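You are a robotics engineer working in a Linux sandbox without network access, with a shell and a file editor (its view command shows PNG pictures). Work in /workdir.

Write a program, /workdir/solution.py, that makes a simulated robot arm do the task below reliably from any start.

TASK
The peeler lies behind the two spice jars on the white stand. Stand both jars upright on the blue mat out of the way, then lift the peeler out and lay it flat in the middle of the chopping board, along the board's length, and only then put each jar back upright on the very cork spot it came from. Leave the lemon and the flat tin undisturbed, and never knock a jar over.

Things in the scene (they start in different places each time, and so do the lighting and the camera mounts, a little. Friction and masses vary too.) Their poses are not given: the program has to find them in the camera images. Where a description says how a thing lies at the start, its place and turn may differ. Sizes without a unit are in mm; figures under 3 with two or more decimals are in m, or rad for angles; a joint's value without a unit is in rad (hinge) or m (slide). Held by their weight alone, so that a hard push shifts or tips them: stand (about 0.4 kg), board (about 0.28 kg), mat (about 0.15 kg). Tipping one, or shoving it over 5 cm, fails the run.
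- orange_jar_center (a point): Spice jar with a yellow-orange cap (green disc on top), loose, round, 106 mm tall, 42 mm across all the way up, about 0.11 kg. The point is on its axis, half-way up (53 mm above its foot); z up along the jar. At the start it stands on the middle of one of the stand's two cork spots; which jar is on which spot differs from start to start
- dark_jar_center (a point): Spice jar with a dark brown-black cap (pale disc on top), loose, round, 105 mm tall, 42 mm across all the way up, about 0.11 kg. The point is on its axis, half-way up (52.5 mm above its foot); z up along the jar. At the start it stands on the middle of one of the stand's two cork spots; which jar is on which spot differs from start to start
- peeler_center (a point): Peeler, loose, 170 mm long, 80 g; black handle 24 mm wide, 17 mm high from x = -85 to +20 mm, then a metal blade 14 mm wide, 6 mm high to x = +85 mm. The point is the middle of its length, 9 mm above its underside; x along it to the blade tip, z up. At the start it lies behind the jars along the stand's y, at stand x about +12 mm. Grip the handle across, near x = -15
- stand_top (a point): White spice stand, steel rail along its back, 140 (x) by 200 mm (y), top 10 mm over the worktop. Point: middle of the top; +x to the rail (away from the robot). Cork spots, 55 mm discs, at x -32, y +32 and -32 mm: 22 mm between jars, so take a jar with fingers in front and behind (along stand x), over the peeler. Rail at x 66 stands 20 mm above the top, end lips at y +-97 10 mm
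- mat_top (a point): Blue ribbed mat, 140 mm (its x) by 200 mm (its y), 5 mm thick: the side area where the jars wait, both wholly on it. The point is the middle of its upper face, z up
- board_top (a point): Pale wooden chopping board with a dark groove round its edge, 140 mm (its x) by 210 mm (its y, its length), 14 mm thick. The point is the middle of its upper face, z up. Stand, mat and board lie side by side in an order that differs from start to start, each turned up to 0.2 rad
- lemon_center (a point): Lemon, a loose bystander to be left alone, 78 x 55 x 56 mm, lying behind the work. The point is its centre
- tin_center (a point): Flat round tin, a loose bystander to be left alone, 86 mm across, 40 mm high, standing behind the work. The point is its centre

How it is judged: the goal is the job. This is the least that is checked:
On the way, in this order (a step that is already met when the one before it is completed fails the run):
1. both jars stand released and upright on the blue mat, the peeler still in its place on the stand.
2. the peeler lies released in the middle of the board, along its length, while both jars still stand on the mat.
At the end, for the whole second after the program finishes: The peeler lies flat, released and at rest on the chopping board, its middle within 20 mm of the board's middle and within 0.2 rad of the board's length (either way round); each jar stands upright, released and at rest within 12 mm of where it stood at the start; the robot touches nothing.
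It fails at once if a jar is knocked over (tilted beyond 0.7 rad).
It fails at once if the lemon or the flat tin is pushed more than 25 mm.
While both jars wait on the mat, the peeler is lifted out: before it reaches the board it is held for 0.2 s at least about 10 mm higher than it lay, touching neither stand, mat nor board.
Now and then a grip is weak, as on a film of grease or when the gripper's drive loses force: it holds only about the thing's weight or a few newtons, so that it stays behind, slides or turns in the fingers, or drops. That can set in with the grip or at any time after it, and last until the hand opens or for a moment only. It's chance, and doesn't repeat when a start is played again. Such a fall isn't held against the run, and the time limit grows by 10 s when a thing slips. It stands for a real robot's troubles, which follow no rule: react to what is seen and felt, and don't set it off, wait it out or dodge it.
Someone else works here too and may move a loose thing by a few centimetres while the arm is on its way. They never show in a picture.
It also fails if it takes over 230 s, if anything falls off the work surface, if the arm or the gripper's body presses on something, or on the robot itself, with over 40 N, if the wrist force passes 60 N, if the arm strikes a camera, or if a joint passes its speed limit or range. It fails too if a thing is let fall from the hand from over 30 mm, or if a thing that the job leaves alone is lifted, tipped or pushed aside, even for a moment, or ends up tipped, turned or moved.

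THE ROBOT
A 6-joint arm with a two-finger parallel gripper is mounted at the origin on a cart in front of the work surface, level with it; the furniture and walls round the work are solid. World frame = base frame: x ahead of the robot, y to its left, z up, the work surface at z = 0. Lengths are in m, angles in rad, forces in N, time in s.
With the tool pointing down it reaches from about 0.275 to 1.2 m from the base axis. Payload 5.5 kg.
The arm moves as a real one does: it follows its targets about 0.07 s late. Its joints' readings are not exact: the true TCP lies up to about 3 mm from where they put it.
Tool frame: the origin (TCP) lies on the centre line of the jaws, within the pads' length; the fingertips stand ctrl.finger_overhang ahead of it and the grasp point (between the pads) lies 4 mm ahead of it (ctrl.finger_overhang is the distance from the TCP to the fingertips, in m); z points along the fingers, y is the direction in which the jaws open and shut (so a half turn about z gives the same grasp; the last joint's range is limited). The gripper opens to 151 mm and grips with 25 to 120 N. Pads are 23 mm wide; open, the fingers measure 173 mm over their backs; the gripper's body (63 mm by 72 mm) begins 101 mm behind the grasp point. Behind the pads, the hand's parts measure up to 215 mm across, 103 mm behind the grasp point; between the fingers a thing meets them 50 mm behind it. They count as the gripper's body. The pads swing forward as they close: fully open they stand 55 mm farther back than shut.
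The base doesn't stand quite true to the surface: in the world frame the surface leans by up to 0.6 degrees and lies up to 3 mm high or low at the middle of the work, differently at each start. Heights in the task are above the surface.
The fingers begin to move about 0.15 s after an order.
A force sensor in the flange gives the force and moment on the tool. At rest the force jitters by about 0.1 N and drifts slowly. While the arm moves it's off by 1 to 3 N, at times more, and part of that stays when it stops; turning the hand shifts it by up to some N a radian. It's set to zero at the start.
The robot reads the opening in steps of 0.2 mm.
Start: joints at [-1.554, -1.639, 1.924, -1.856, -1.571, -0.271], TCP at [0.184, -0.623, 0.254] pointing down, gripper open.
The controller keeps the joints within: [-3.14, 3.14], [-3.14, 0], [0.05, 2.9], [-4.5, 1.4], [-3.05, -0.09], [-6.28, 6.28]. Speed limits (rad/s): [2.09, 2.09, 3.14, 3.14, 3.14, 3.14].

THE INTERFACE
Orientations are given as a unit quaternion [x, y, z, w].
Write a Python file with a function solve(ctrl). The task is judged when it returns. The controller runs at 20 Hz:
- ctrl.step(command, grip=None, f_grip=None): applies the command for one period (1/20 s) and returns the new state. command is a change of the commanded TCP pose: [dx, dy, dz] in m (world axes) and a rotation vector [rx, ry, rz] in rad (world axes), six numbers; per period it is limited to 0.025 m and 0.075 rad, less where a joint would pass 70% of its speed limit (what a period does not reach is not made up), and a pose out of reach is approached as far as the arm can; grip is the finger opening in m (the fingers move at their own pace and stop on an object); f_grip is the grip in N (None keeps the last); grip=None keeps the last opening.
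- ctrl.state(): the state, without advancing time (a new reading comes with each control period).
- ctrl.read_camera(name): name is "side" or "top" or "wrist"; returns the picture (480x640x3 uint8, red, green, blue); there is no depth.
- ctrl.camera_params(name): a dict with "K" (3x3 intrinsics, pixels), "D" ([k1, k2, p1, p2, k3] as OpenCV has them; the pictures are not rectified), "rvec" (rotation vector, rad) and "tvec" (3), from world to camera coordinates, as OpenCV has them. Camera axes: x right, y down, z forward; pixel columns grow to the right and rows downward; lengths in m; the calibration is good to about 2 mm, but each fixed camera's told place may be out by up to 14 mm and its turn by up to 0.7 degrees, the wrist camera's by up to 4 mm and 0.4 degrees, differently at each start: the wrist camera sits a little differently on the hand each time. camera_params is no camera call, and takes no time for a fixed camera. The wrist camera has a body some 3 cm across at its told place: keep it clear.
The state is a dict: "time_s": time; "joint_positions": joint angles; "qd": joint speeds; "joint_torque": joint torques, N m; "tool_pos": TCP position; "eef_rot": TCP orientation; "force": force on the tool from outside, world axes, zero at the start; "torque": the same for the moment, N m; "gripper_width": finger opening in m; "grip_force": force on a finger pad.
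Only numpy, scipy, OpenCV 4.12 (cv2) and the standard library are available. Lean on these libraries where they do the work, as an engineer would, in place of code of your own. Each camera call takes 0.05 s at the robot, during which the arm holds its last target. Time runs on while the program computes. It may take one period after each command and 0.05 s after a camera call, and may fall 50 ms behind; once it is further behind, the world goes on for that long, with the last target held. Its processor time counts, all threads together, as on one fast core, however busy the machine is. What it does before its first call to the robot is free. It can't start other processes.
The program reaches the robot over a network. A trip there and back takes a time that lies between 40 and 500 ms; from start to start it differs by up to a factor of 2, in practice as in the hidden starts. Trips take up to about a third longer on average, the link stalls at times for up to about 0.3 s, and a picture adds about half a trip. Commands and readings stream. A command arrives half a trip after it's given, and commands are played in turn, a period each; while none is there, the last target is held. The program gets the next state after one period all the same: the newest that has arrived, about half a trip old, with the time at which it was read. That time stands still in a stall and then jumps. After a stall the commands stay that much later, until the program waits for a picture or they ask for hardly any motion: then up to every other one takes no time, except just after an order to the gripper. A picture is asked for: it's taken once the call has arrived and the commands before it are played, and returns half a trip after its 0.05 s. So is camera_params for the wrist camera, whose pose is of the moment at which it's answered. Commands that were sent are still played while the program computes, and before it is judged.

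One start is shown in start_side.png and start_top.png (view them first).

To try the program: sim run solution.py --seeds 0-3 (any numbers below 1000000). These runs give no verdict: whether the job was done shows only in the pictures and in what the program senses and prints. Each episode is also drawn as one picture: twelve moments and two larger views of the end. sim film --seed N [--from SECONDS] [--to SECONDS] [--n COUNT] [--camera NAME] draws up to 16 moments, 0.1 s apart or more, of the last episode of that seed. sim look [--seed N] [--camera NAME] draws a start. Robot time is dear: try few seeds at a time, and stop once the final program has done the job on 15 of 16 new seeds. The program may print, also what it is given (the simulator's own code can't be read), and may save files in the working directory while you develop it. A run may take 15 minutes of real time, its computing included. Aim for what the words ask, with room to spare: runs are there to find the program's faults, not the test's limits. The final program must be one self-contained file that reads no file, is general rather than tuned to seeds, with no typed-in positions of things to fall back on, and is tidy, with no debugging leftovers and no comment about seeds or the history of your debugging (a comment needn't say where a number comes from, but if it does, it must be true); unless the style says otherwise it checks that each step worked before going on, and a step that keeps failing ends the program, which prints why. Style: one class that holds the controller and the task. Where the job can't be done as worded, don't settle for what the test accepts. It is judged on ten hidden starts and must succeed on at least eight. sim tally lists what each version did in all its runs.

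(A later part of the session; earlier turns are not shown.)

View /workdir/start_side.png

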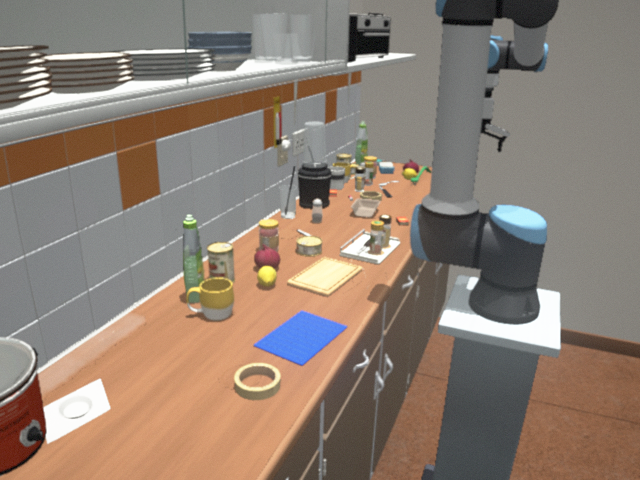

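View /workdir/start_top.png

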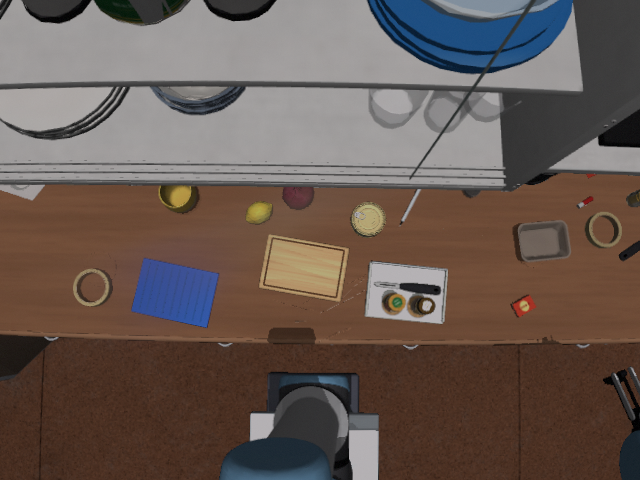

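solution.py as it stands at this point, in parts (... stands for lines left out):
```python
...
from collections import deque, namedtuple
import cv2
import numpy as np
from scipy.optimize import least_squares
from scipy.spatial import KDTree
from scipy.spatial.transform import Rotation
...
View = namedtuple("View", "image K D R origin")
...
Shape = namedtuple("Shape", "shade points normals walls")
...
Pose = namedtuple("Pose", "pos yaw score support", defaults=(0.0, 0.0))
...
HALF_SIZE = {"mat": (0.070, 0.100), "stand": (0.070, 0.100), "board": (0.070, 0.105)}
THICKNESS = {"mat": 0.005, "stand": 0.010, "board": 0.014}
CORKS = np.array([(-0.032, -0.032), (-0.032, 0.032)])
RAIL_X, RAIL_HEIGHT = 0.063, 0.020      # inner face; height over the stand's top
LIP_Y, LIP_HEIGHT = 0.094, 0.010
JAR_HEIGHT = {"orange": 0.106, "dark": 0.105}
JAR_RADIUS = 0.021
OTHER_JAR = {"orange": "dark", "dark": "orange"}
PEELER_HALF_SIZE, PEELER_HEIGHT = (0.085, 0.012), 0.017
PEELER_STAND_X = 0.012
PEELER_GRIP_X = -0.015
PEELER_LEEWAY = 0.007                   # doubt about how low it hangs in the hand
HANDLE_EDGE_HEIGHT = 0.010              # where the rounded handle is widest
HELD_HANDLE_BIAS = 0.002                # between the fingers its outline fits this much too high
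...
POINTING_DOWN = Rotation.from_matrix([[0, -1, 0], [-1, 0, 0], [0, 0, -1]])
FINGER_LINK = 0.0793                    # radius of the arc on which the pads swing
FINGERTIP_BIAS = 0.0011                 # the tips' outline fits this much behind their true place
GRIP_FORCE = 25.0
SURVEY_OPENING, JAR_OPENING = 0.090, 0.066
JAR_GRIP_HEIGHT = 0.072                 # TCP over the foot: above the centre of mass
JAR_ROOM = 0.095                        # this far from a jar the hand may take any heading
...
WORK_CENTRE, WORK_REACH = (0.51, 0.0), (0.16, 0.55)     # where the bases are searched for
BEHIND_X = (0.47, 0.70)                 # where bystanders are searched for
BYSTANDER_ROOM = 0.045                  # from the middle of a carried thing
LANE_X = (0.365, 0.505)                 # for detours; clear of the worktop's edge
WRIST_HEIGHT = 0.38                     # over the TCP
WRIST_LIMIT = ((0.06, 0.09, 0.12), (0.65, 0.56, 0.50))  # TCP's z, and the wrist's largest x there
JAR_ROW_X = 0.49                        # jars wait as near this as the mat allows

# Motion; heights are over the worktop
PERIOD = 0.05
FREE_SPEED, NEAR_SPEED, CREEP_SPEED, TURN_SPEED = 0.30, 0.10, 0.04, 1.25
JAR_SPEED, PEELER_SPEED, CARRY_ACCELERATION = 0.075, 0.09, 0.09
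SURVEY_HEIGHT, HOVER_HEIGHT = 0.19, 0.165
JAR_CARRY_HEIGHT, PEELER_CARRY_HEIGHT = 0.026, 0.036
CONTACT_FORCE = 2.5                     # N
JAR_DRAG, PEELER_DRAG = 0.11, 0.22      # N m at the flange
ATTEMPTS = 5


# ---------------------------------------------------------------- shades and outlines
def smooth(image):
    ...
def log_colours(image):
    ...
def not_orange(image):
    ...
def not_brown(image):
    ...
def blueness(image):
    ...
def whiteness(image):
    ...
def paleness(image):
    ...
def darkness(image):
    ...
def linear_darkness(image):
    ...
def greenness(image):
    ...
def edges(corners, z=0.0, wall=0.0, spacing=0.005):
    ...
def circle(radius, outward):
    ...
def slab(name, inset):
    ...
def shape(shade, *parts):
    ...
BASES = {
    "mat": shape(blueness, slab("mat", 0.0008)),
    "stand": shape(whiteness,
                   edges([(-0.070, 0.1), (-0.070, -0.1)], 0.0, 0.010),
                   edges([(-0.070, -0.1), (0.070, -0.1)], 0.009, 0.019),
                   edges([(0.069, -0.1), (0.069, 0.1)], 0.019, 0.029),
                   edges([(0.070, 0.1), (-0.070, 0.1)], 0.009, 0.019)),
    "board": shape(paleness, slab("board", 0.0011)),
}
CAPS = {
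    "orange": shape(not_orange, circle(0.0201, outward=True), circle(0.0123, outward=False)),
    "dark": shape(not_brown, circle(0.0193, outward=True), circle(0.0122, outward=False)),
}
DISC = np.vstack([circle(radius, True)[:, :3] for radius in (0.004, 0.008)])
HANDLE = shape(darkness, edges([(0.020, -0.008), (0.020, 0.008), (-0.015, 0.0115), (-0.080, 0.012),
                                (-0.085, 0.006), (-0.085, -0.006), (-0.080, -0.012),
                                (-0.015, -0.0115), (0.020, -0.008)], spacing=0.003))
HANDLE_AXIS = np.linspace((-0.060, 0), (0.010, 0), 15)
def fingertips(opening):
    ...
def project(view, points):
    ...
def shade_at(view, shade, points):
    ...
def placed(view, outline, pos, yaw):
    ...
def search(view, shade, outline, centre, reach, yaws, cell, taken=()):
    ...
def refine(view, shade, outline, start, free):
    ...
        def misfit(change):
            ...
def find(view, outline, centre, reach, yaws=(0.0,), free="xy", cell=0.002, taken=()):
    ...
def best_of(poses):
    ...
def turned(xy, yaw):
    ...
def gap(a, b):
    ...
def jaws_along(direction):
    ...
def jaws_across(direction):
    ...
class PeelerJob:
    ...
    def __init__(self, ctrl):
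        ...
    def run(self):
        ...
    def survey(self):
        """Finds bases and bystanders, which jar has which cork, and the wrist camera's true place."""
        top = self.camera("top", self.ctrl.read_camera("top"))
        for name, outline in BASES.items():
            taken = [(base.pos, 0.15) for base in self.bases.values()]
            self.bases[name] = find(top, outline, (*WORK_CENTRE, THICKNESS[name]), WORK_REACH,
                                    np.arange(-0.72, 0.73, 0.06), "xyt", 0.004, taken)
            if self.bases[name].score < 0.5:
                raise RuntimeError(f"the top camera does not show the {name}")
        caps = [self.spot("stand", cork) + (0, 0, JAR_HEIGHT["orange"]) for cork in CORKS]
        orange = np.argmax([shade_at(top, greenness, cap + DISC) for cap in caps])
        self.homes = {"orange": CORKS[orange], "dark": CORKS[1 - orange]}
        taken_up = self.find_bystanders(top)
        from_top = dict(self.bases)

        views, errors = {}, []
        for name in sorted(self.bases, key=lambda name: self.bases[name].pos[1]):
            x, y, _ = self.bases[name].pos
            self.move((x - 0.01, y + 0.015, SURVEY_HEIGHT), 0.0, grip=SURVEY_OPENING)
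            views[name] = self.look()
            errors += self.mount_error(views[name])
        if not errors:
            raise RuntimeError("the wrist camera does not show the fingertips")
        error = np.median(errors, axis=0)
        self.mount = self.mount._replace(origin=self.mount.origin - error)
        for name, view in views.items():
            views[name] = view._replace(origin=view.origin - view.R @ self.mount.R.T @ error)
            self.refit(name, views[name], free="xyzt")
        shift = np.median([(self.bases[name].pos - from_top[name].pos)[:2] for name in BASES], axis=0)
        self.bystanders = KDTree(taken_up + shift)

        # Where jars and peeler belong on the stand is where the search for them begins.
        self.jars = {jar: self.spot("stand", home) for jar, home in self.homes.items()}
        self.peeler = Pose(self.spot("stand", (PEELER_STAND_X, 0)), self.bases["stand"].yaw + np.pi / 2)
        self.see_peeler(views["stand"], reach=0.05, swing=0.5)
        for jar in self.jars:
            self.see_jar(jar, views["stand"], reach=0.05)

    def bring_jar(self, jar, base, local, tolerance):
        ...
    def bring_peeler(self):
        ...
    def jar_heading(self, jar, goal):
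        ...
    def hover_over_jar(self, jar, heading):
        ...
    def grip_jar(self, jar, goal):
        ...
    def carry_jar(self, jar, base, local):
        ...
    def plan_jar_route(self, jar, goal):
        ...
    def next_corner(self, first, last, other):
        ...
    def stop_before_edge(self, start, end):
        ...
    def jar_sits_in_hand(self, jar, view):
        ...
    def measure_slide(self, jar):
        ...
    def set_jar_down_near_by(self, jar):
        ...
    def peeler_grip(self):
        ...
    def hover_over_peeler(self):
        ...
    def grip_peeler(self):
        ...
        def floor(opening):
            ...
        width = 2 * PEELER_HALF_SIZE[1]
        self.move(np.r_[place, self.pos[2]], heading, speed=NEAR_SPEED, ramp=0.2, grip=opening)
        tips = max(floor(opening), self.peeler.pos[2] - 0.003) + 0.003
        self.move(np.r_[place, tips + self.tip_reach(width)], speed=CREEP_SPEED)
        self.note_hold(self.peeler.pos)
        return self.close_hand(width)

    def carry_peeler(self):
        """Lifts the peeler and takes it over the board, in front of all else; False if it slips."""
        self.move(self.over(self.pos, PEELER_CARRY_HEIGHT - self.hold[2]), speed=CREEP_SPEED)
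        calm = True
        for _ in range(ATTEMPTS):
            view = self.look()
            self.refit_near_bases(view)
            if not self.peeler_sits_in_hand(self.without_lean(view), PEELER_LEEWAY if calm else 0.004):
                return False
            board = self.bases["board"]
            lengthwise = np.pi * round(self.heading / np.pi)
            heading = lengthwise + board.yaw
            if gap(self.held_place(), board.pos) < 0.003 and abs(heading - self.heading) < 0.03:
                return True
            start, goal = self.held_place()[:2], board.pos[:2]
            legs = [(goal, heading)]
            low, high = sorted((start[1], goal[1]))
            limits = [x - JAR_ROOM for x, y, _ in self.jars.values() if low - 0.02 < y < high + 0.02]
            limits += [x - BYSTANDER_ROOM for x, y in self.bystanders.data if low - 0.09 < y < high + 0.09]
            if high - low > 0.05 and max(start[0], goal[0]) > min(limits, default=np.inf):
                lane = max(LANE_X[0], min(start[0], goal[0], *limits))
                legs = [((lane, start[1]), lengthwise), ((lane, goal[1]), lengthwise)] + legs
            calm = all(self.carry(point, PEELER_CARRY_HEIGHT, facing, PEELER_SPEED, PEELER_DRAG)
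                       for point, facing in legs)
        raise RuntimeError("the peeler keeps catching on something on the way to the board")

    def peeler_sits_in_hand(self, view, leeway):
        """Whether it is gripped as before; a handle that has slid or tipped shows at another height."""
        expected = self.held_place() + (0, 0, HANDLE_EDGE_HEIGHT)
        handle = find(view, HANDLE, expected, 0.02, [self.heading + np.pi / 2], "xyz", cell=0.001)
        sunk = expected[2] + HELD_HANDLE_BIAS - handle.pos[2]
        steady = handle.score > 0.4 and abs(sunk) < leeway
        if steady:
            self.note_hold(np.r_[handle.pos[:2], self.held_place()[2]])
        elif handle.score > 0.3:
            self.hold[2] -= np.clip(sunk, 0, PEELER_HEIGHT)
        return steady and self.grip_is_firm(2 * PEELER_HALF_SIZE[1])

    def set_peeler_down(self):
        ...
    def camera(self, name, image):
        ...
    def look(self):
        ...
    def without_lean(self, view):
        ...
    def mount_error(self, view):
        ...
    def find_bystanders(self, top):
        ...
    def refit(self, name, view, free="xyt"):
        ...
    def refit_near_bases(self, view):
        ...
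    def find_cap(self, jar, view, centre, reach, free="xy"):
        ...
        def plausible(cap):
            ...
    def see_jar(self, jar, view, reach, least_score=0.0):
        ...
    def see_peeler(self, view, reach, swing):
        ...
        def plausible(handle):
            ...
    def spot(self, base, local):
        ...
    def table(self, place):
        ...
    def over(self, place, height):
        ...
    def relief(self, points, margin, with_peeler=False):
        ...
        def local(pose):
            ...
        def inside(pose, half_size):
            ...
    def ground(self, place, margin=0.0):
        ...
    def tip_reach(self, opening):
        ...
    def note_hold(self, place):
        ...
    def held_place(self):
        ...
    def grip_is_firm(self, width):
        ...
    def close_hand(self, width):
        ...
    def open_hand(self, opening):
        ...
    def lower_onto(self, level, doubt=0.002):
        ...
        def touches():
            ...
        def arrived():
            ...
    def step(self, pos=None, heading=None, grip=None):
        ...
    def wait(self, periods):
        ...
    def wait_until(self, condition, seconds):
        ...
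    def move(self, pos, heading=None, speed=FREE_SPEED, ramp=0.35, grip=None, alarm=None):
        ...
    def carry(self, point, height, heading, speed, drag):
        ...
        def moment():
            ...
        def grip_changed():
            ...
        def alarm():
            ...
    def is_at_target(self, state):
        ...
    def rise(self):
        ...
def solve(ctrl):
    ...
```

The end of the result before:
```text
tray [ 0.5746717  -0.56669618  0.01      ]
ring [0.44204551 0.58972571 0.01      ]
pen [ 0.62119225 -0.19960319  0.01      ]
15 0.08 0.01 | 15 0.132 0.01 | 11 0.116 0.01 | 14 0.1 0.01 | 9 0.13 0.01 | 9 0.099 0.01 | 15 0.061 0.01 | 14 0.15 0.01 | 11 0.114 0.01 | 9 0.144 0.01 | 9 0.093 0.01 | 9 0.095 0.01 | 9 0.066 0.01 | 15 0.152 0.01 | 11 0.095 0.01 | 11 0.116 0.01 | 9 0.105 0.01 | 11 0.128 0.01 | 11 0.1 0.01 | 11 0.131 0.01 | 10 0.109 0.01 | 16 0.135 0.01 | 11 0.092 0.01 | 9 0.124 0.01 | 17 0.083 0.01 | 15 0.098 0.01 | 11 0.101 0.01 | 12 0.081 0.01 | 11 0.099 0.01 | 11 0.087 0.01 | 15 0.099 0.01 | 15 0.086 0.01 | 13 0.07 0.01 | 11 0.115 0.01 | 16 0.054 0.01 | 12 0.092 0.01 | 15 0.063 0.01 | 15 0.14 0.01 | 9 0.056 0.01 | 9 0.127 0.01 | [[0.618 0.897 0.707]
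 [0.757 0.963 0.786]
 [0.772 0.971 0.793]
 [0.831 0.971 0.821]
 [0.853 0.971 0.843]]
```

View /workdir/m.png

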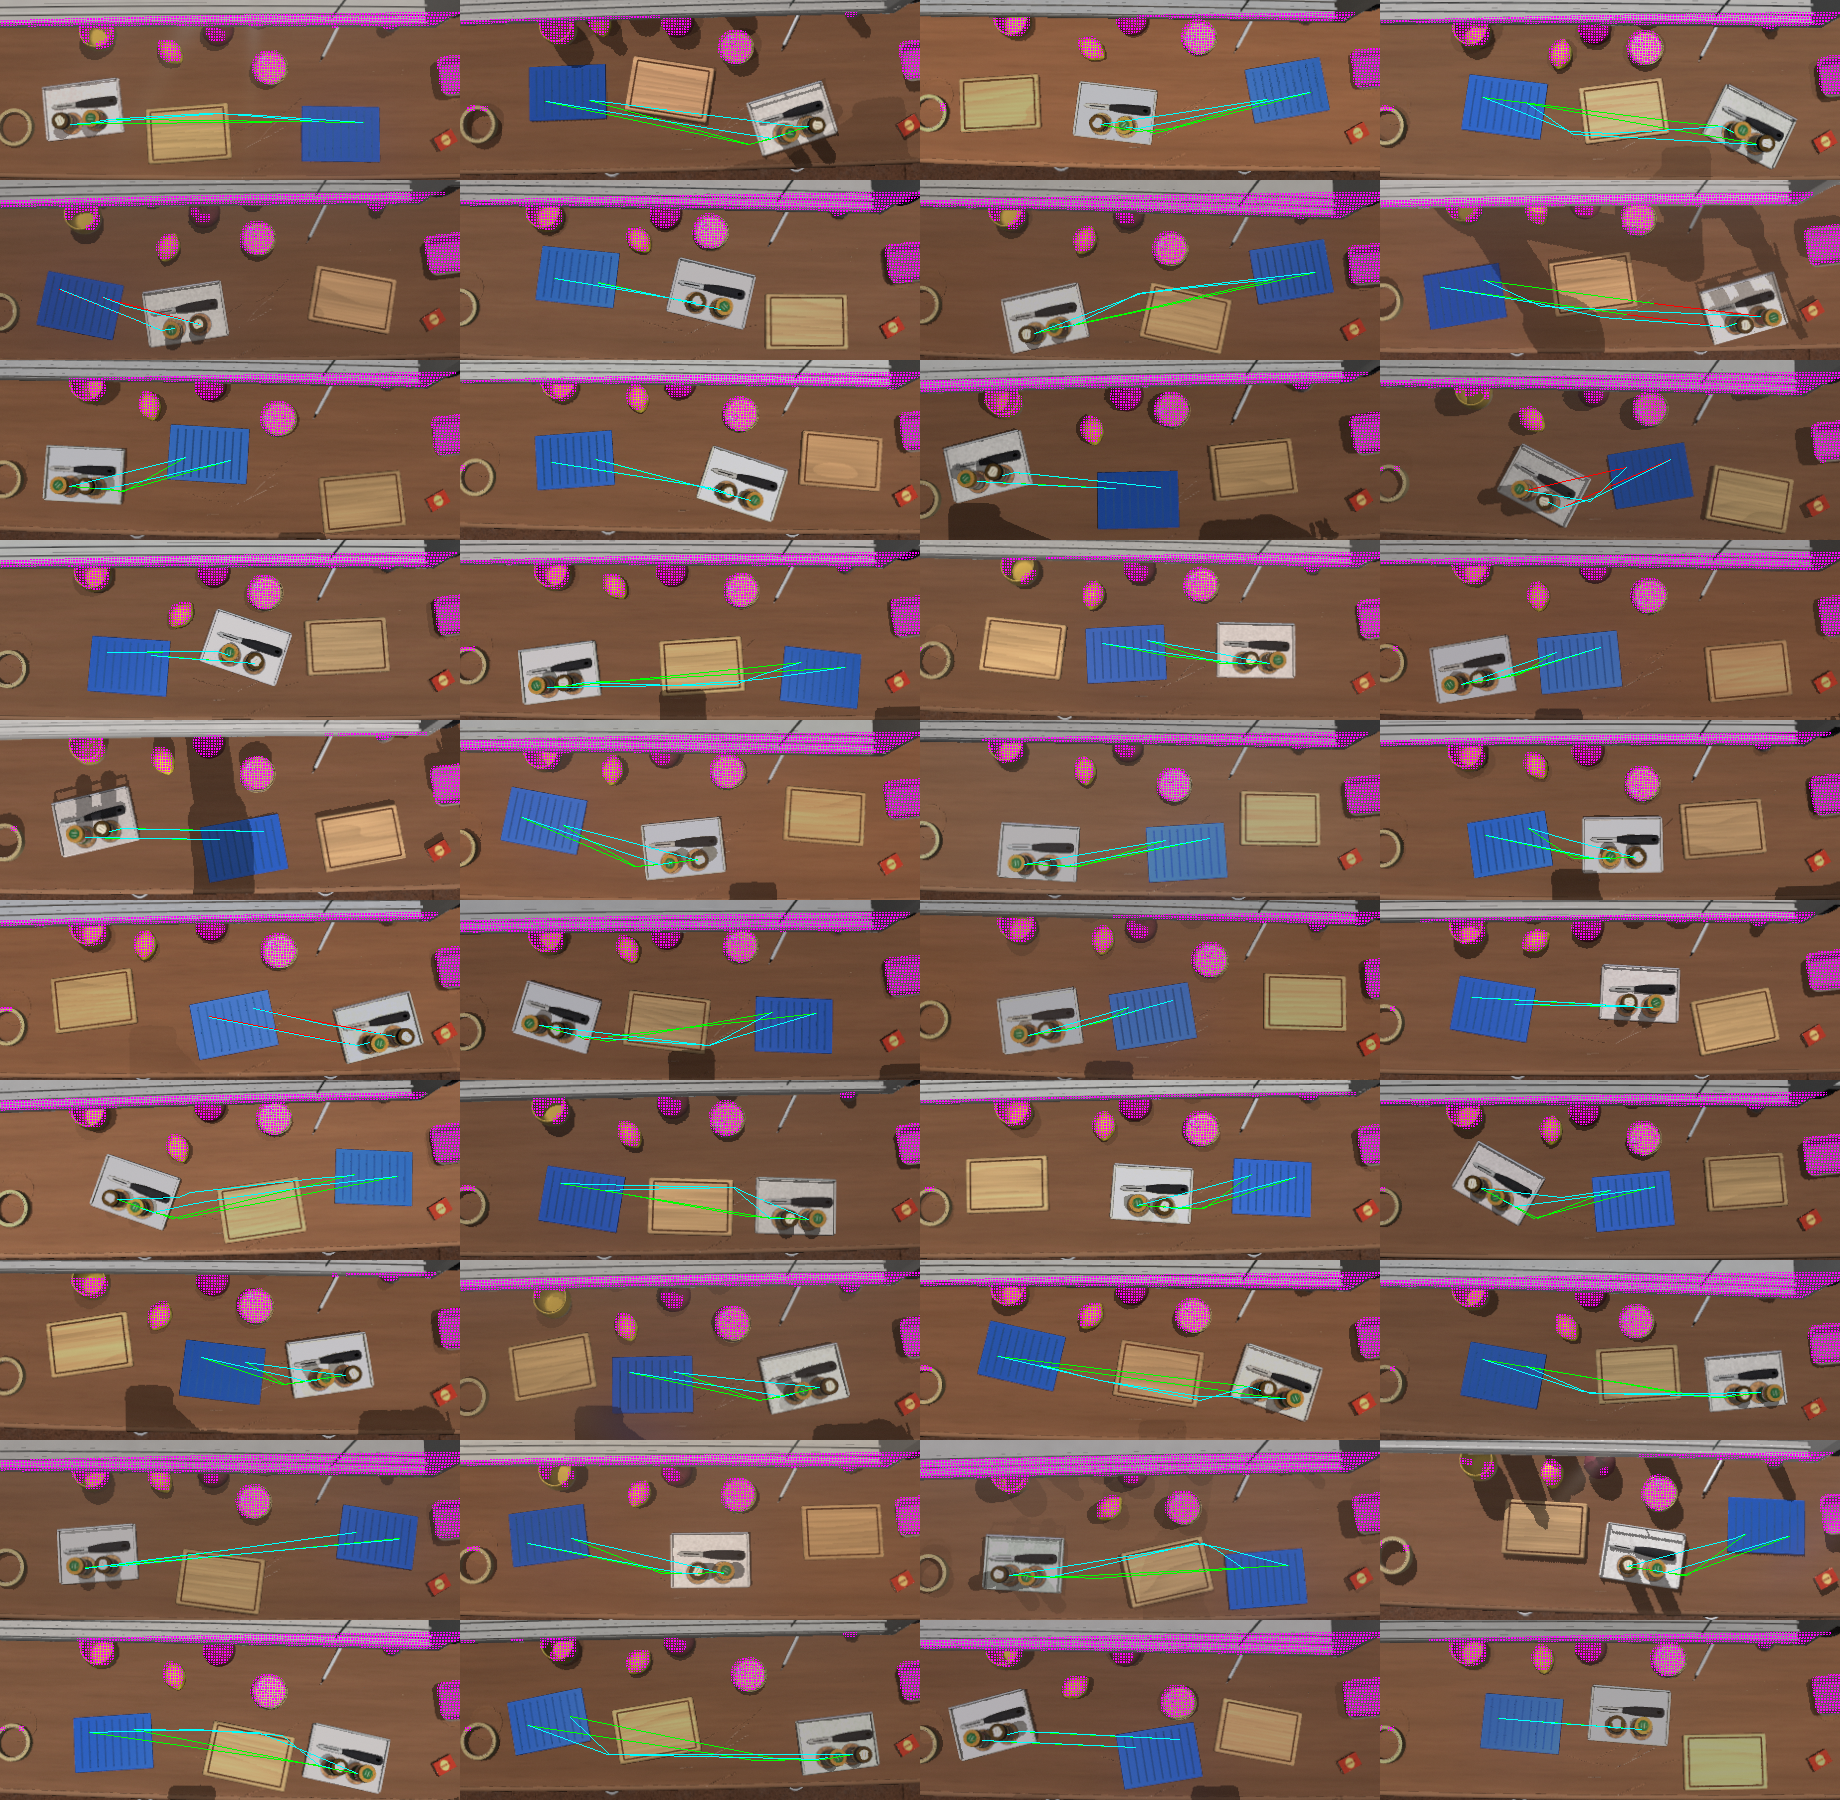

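```bash
cd /workdir; python3 - <<'E'
s=open('solution.py').read()
def rep(a,b,n=1):
    global s
    assert s.count(a)==n,(a,s.count(a)); s=s.replace(a,b)
a=s.index('            lengthwise = np.pi * round');b=s.index('        raise RuntimeError("the peeler keeps')
s=s[:a]+'''            heading = np.pi * round(self.heading / np.pi) + board.yaw
            if gap(self.held_place(), board.pos) < 0.003 and abs(heading - self.heading) < 0.03:
                return True
            calm = all(self.carry(*leg, PEELER_SPEED, PEELER_DRAG) for leg in self.plan_peeler_route(heading))
'''+s[b:]
rep('''    def peeler_sits_in_hand''','''    def plan_peeler_route(self, heading):
        """Legs (end, height, heading) to the board's middle, in front of jars and bystanders."""
        start, goal = self.held_place()[:2], self.bases["board"].pos[:2]
        low, high = sorted((start[1], goal[1]))
        jars = [x - JAR_ROOM for x, y, _ in self.jars.values() if low - 0.02 < y < high + 0.02]
        others = [x - BYSTANDER_ROOM for x, y in self.bystanders.data if low - 0.09 < y < high + 0.09]
        final = (goal, PEELER_CARRY_HEIGHT, heading)
        if high - low < 0.05 or max(start[0], goal[0]) < min(jars + others, default=np.inf):
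            return [final]
        lane, height = min(start[0], goal[0], *jars, *others), PEELER_CARRY_HEIGHT
        if lane < LANE_X[0] - 0.02:
            # The jars stand too near the worktop's edge to be passed in front: go over them.
            lane, height = min(start[0], goal[0], JAR_ROW_X, *others), OVER_JARS_HEIGHT
        lengthwise = np.pi * round(heading / np.pi)
        return [((lane, start[1]), PEELER_CARRY_HEIGHT, lengthwise), ((lane, goal[1]), height, lengthwise), final]

    def peeler_sits_in_hand''')
rep('''        return [((lane, start[1]), PEELER_CARRY_HEIGHT, lengthwise), ((lane, goal[1]), height, lengthwise), final]
''','''        return [((lane, start[1]), PEELER_CARRY_HEIGHT, lengthwise),
                ((lane, goal[1]), height, lengthwise), final]
''')
rep('''jars = [x - JAR_ROOM for''','''jars = [x - JAR_ROOM + 0.01 for''')
rep("JAR_CARRY_HEIGHT, PEELER_CARRY_HEIGHT = 0.026, 0.036","JAR_CARRY_HEIGHT, PEELER_CARRY_HEIGHT, OVER_JARS_HEIGHT = 0.026, 0.036, 0.130")
rep('over the board, in front of all else; False if it slips."""','over the board; False if it slips on the way."""')
rep("self.bases[name].score < 0.5","self.bases[name].score < 0.4")
open('solution.py','w').write(s)
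E
grep -n -A22 "def carry_peeler" solution.py; awk 'length>112' solution.py; rm d/r_*; cat solution.py devtail.py > dev.py; sim run dev.py --seeds 204 | grep -v drawn; (cat solution.py devtail.py slip.py; echo 'PLAN=[(.33,9999),(9,6),(.3,8),(9,5),(.04,9999)]') > devslip.py; sim run devslip.py --seeds 310 | grep -v drawn;  grep -E "LOOSE| carry \[|measure|sits.*False|see_.*False|close_hand.*False|handle" d/r_*.txt | cut -c1-180
```

```text
594:    def carry_peeler(self):
595-        """Lifts the peeler and takes it over the board; False if it slips on the way."""
596-        self.move(self.over(self.pos, PEELER_CARRY_HEIGHT - self.hold[2]), speed=CREEP_SPEED)
597-        calm = True
598-        for _ in range(ATTEMPTS):
599-            view = self.look()
600-            self.refit_near_bases(view)
601-            if not self.peeler_sits_in_hand(self.without_lean(view), PEELER_LEEWAY if calm else 0.004):
602-                return False
603-            board = self.bases["board"]
604-            heading = np.pi * round(self.heading / np.pi) + board.yaw
605-            if gap(self.held_place(), board.pos) < 0.003 and abs(heading - self.heading) < 0.03:
606-                return True
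607-            calm = all(self.carry(*leg, PEELER_SPEED, PEELER_DRAG) for leg in self.plan_peeler_route(heading))
608-        raise RuntimeError("the peeler keeps catching on something on the way to the board")
609-
610-    def plan_peeler_route(self, heading):
611-        """Legs (end, height, heading) to the board's middle, in front of jars and bystanders."""
612-        start, goal = self.held_place()[:2], self.bases["board"].pos[:2]
613-        low, high = sorted((start[1], goal[1]))
614-        jars = [x - JAR_ROOM + 0.01 for x, y, _ in self.jars.values() if low - 0.02 < y < high + 0.02]
615-        others = [x - BYSTANDER_ROOM for x, y in self.bystanders.data if low - 0.09 < y < high + 0.09]
616-        final = (goal, PEELER_CARRY_HEIGHT, heading)
seed 204: ran (123.21 s, 4.5 s of it while the program computed)
  peaks (forces smoothed over 0.04 s; joint_speed as a share of its limit): {'wrist_N': 10.48, 'joint_speed': 0.39}
  printed:
    The peeler lies 0.5 mm and 0.00 rad off the board's middle.
    The orange jar stands 1.3 mm from the middle of its cork spot.
    The dark jar stands 0.4 mm from the middle of its cork spot.
    Done after 121 s.
    d/r_25628 order ['mat', 'stand', 'board'] alarms 5 looks 38
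    jar err mm [1.3, 0.4] peeler 0.5 0.0
1 run
seed 310: ran (165.03 s, 5.16 s of it while the program computed)
  peaks (forces smoothed over 0.04 s; joint_speed as a share of its limit): {'wrist_N': 12.43, 'joint_speed': 0.56}
  printed:
    The dark jar slipped: setting it down to grip it again.
    The peeler slipped: letting go to grip it again.
    The peeler lies 0.3 mm and 0.00 rad off the board's middle.
    The dark jar slipped: setting it down to grip it again.
    The orange jar stands 1.4 mm from the middle of its cork spot.
    The dark jar stands 2.6 mm from the middle of its cork spot.
    Done after 163 s.
    d/r_15677 order ['board', 'mat', 'stand'] alarms 3 looks 47
    jar err mm [1.4, 2.6] peeler 0.3 0.002
1 run
d/r_15677.txt:  23.2 LOOSE [0.4766 0.052  0.0947] 9999
d/r_15677.txt:  23.9 v6 carry [] False (([0.47  , 0.0002, 0.0952]), (-1.7))
d/r_15677.txt:  24.6 v7 jar_sits_in_hand ['dark'] False 
d/r_15677.txt:  25.4 v8 measure_slide ['dark'] True [-0.0009 -0.001  -0.0916]
d/r_15677.txt:  71.5 handle in hand [-0.     -0.      0.0013] 0.7
d/r_15677.txt:  77.4 LOOSE [0.3819 0.2718 0.0541] 8
d/r_15677.txt:  78.3 v22 carry [] False (([0.3819, 0.1953, 0.0546]), (0.0))
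d/r_15677.txt:  79.0 handle in hand [ 0.0138 -0.0953  0.0231] 0.25
d/r_15677.txt:  79.0 v23 peeler_sits_in_hand [] False [-0.      0.015  -0.0243]
d/r_15677.txt:  88.8 handle in hand [ 0.0001 -0.0003  0.0029] 0.71
d/r_15677.txt: 101.5 handle in hand [-0.      0.0002  0.0026] 0.76
d/r_15677.txt: 134.5 LOOSE [ 0.47   -0.0019  0.0953] 9999
d/r_15677.txt: 135.3 v37 carry [] False (([0.4768, 0.0537, 0.0947]), (-1.69))
d/r_15677.txt: 136.0 v38 jar_sits_in_hand ['dark'] False 
d/r_15677.txt: 136.8 v39 measure_slide ['dark'] True [ 0.0006 -0.0013 -0.0912]
d/r_25628.txt:  11.2 v3 see_jar ['orange'] False [ 0.4787 -0.0228  0.0094]
d/r_25628.txt:  27.1 v7 carry [] False (([ 0.562 , -0.4231,  0.0975]), (-1.26))
d/r_25628.txt:  49.7 v14 carry [] False (([ 0.578 , -0.3114,  0.0975]), (-0.96))
d/r_25628.txt:  64.3 handle in hand [-0.0001 -0.0008 -0.    ] 0.66
d/r_25628.txt:  71.6 handle in hand [ 0.0001 -0.0002  0.0001] 0.72
d/r_25628.txt:  87.8 v25 carry [] False (([ 0.555 , -0.2406,  0.0974]), (-1.24))
d/r_25628.txt:  89.9 v26 carry [] False (([ 0.5381, -0.1909,  0.0973]), (-1.24))
d/r_25628.txt: 107.1 v32 carry [] False (([ 0.5404, -0.3487,  0.0975]), (-1.29))
d/r_25628.txt: 121.5 v37 see_jar ['orange'] False [ 0.4811 -0.02    0.0094]
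```

```bash
cd /workdir; python3 - <<'E'
import pickle,numpy as np
from scipy.spatial.transform import Rotation as R
V,L=pickle.load(open('d/r_25628.pkl','rb'))
P=np.array([l[1] for l in L]);T=np.array([l[3]['tool_pos'] for l in L]);Q=R.from_quat([l[3]['eef_rot'] for l in L])
W=T-Q.apply([0,0,.392]);d=np.hypot(np.maximum(0,.575-W[:,0]),np.maximum(0,.55-W[:,2]))-.046
print('least modelled wrist-cabinet clearance',d.min().round(4),T[d.argmin()].round(3))
# distance of the measured TCP from the commanded path
e=[]
for i in range(25,len(L)):
    seg=P[i-25:i+1];dense=np.concatenate([np.linspace(a,b,12) for a,b in zip(seg,seg[1:])]);e.append(np.linalg.norm(dense-T[i],axis=1).min())
e=np.array(e);near=d[25:]<.04;print('path error near cabinet mm',np.percentile(e[near],[50,99,100])*1e3,'elsewhere',np.percentile(e[~near],[50,99,100])*1e3)
E
(cat solution.py devtail.py; cat <<'E'
_p=PeelerJob.plan_peeler_route
def _q(s,h):
    global LANE_X
    old=LANE_X;LANE_X=(.48,.505);r=_p(s,h);LANE_X=old;print(r);return r
PeelerJob.plan_peeler_route=_q
E
) > dev2.py; sim run dev2.py --seeds 15
```

```text
least modelled wrist-cabinet clearance 0.0216 [ 0.546 -0.375  0.097]
path error near cabinet mm [0.16193843 0.66084916 0.94731408] elsewhere [0.13993203 0.59217371 0.75740893]
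seed 15: ran (128.77 s, 4.28 s of it while the program computed)
  peaks (forces smoothed over 0.04 s; joint_speed as a share of its limit): {'wrist_N': 14.09, 'joint_speed': 0.52}
  printed:
    [((0.49, np.float64(0.3620384576075835)), 0.036, 0.0), ((0.49, np.float64(-0.3187083691288738)), 0.13, 0.0), (array([ 0.5003, -0.3187]), 0.036, np.float64(-0.06368409327511777))]
    The peeler lies 1.1 mm and 0.00 rad off the board's middle.
    The orange jar stands 1.8 mm from the middle of its cork spot.
    The dark jar stands 1.3 mm from the middle of its cork spot.
    Done after 127 s.
    d/r_76444 order ['board', 'mat', 'stand'] alarms 0 looks 33
    jar err mm [1.8, 1.3] peeler 1.1 0.003
seed 15 drawn, picture: /workdir/pics/film_54_15.png
1 run
```

```bash
cd /workdir; md5sum solution.py; sim run solution.py --seeds 400-407 | tee fin1.txt | grep -v drawn
```

```text
27e8f033729dee83631e5ce66bdf323e  solution.py
seed 400: ran (124.57 s, 4.01 s of it while the program computed)
  peaks (forces smoothed over 0.04 s; joint_speed as a share of its limit): {'wrist_N': 11.91, 'joint_speed': 0.53}
  printed:
    The peeler lies 0.6 mm and 0.01 rad off the board's middle.
    The orange jar stands 2.0 mm from the middle of its cork spot.
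    The dark jar stands 0.7 mm from the middle of its cork spot.
    Done after 123 s.
seed 401: ran (149.47 s, 4.11 s of it while the program computed)
  peaks (forces smoothed over 0.04 s; joint_speed as a share of its limit): {'wrist_N': 10.05, 'joint_speed': 0.39}; upsets: ['mat was moved 19 mm at 2.6 s']
  printed:
    The peeler lies 0.2 mm and 0.00 rad off the board's middle.
    The orange jar stands 1.3 mm from the middle of its cork spot.
    The dark jar stands 0.5 mm from the middle of its cork spot.
    Done after 148 s.
seed 402: ran (107.36 s, 4.08 s of it while the program computed)
  peaks (forces smoothed over 0.04 s; joint_speed as a share of its limit): {'wrist_N': 11.33, 'joint_speed': 0.52}; upsets: ['mat was moved 20 mm at 4.9 s']
  printed:
    The peeler lies 0.5 mm and 0.00 rad off the board's middle.
    The orange jar stands 1.5 mm from the middle of its cork spot.
    The dark jar stands 0.8 mm from the middle of its cork spot.
    Done after 106 s.
seed 403: ran (122.41 s, 3.85 s of it while the program computed)
  peaks (forces smoothed over 0.04 s; joint_speed as a share of its limit): {'wrist_N': 13.75, 'joint_speed': 0.54}; upsets: ['mat was moved 28 mm at 4.9 s']
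  printed:
    The peeler lies 0.7 mm and 0.00 rad off the board's middle.
    The orange jar stands 2.3 mm from the middle of its cork spot.
    The dark jar stands 2.2 mm from the middle of its cork spot.
    Done after 121 s.
seed 404: ran (136.15 s, 3.79 s of it while the program computed)
  peaks (forces smoothed over 0.04 s; joint_speed as a share of its limit): {'wrist_N': 12.96, 'joint_speed': 0.53}; upsets: ['mat was moved 27 mm at 5.3 s']
  printed:
    The peeler lies 0.2 mm and 0.00 rad off the board's middle.
    The orange jar stands 0.1 mm from the middle of its cork spot.
    The dark jar stands 0.9 mm from the middle of its cork spot.
    Done after 134 s.
seed 405: ran (134.17 s, 3.96 s of it while the program computed)
  peaks (forces smoothed over 0.04 s; joint_speed as a share of its limit): {'wrist_N': 14.26, 'joint_speed': 0.55}
  printed:
    The peeler lies 1.6 mm and 0.00 rad off the board's middle.
    The orange jar stands 1.8 mm from the middle of its cork spot.
    The dark jar stands 3.2 mm from the middle of its cork spot.
    Done after 132 s.
seed 406: ran (163.1 s, 4.6 s of it while the program computed)
  peaks (forces smoothed over 0.04 s; joint_speed as a share of its limit): {'wrist_N': 11.67, 'joint_speed': 0.52}
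  printed:
    The peeler lies 1.4 mm and 0.00 rad off the board's middle.
    The orange jar stands 2.3 mm from the middle of its cork spot.
    The dark jar stands 2.4 mm from the middle of its cork spot.
    Done after 161 s.
seed 407: ran (124.22 s, 4.28 s of it while the program computed)
  peaks (forces smoothed over 0.04 s; joint_speed as a share of its limit): {'wrist_N': 14.43, 'joint_speed': 0.46}
  printed:
    The peeler lies 0.3 mm and 0.00 rad off the board's middle.
    The orange jar stands 0.8 mm from the middle of its cork spot.
    The dark jar stands 0.8 mm from the middle of its cork spot.
    Done after 123 s.
8 run
```

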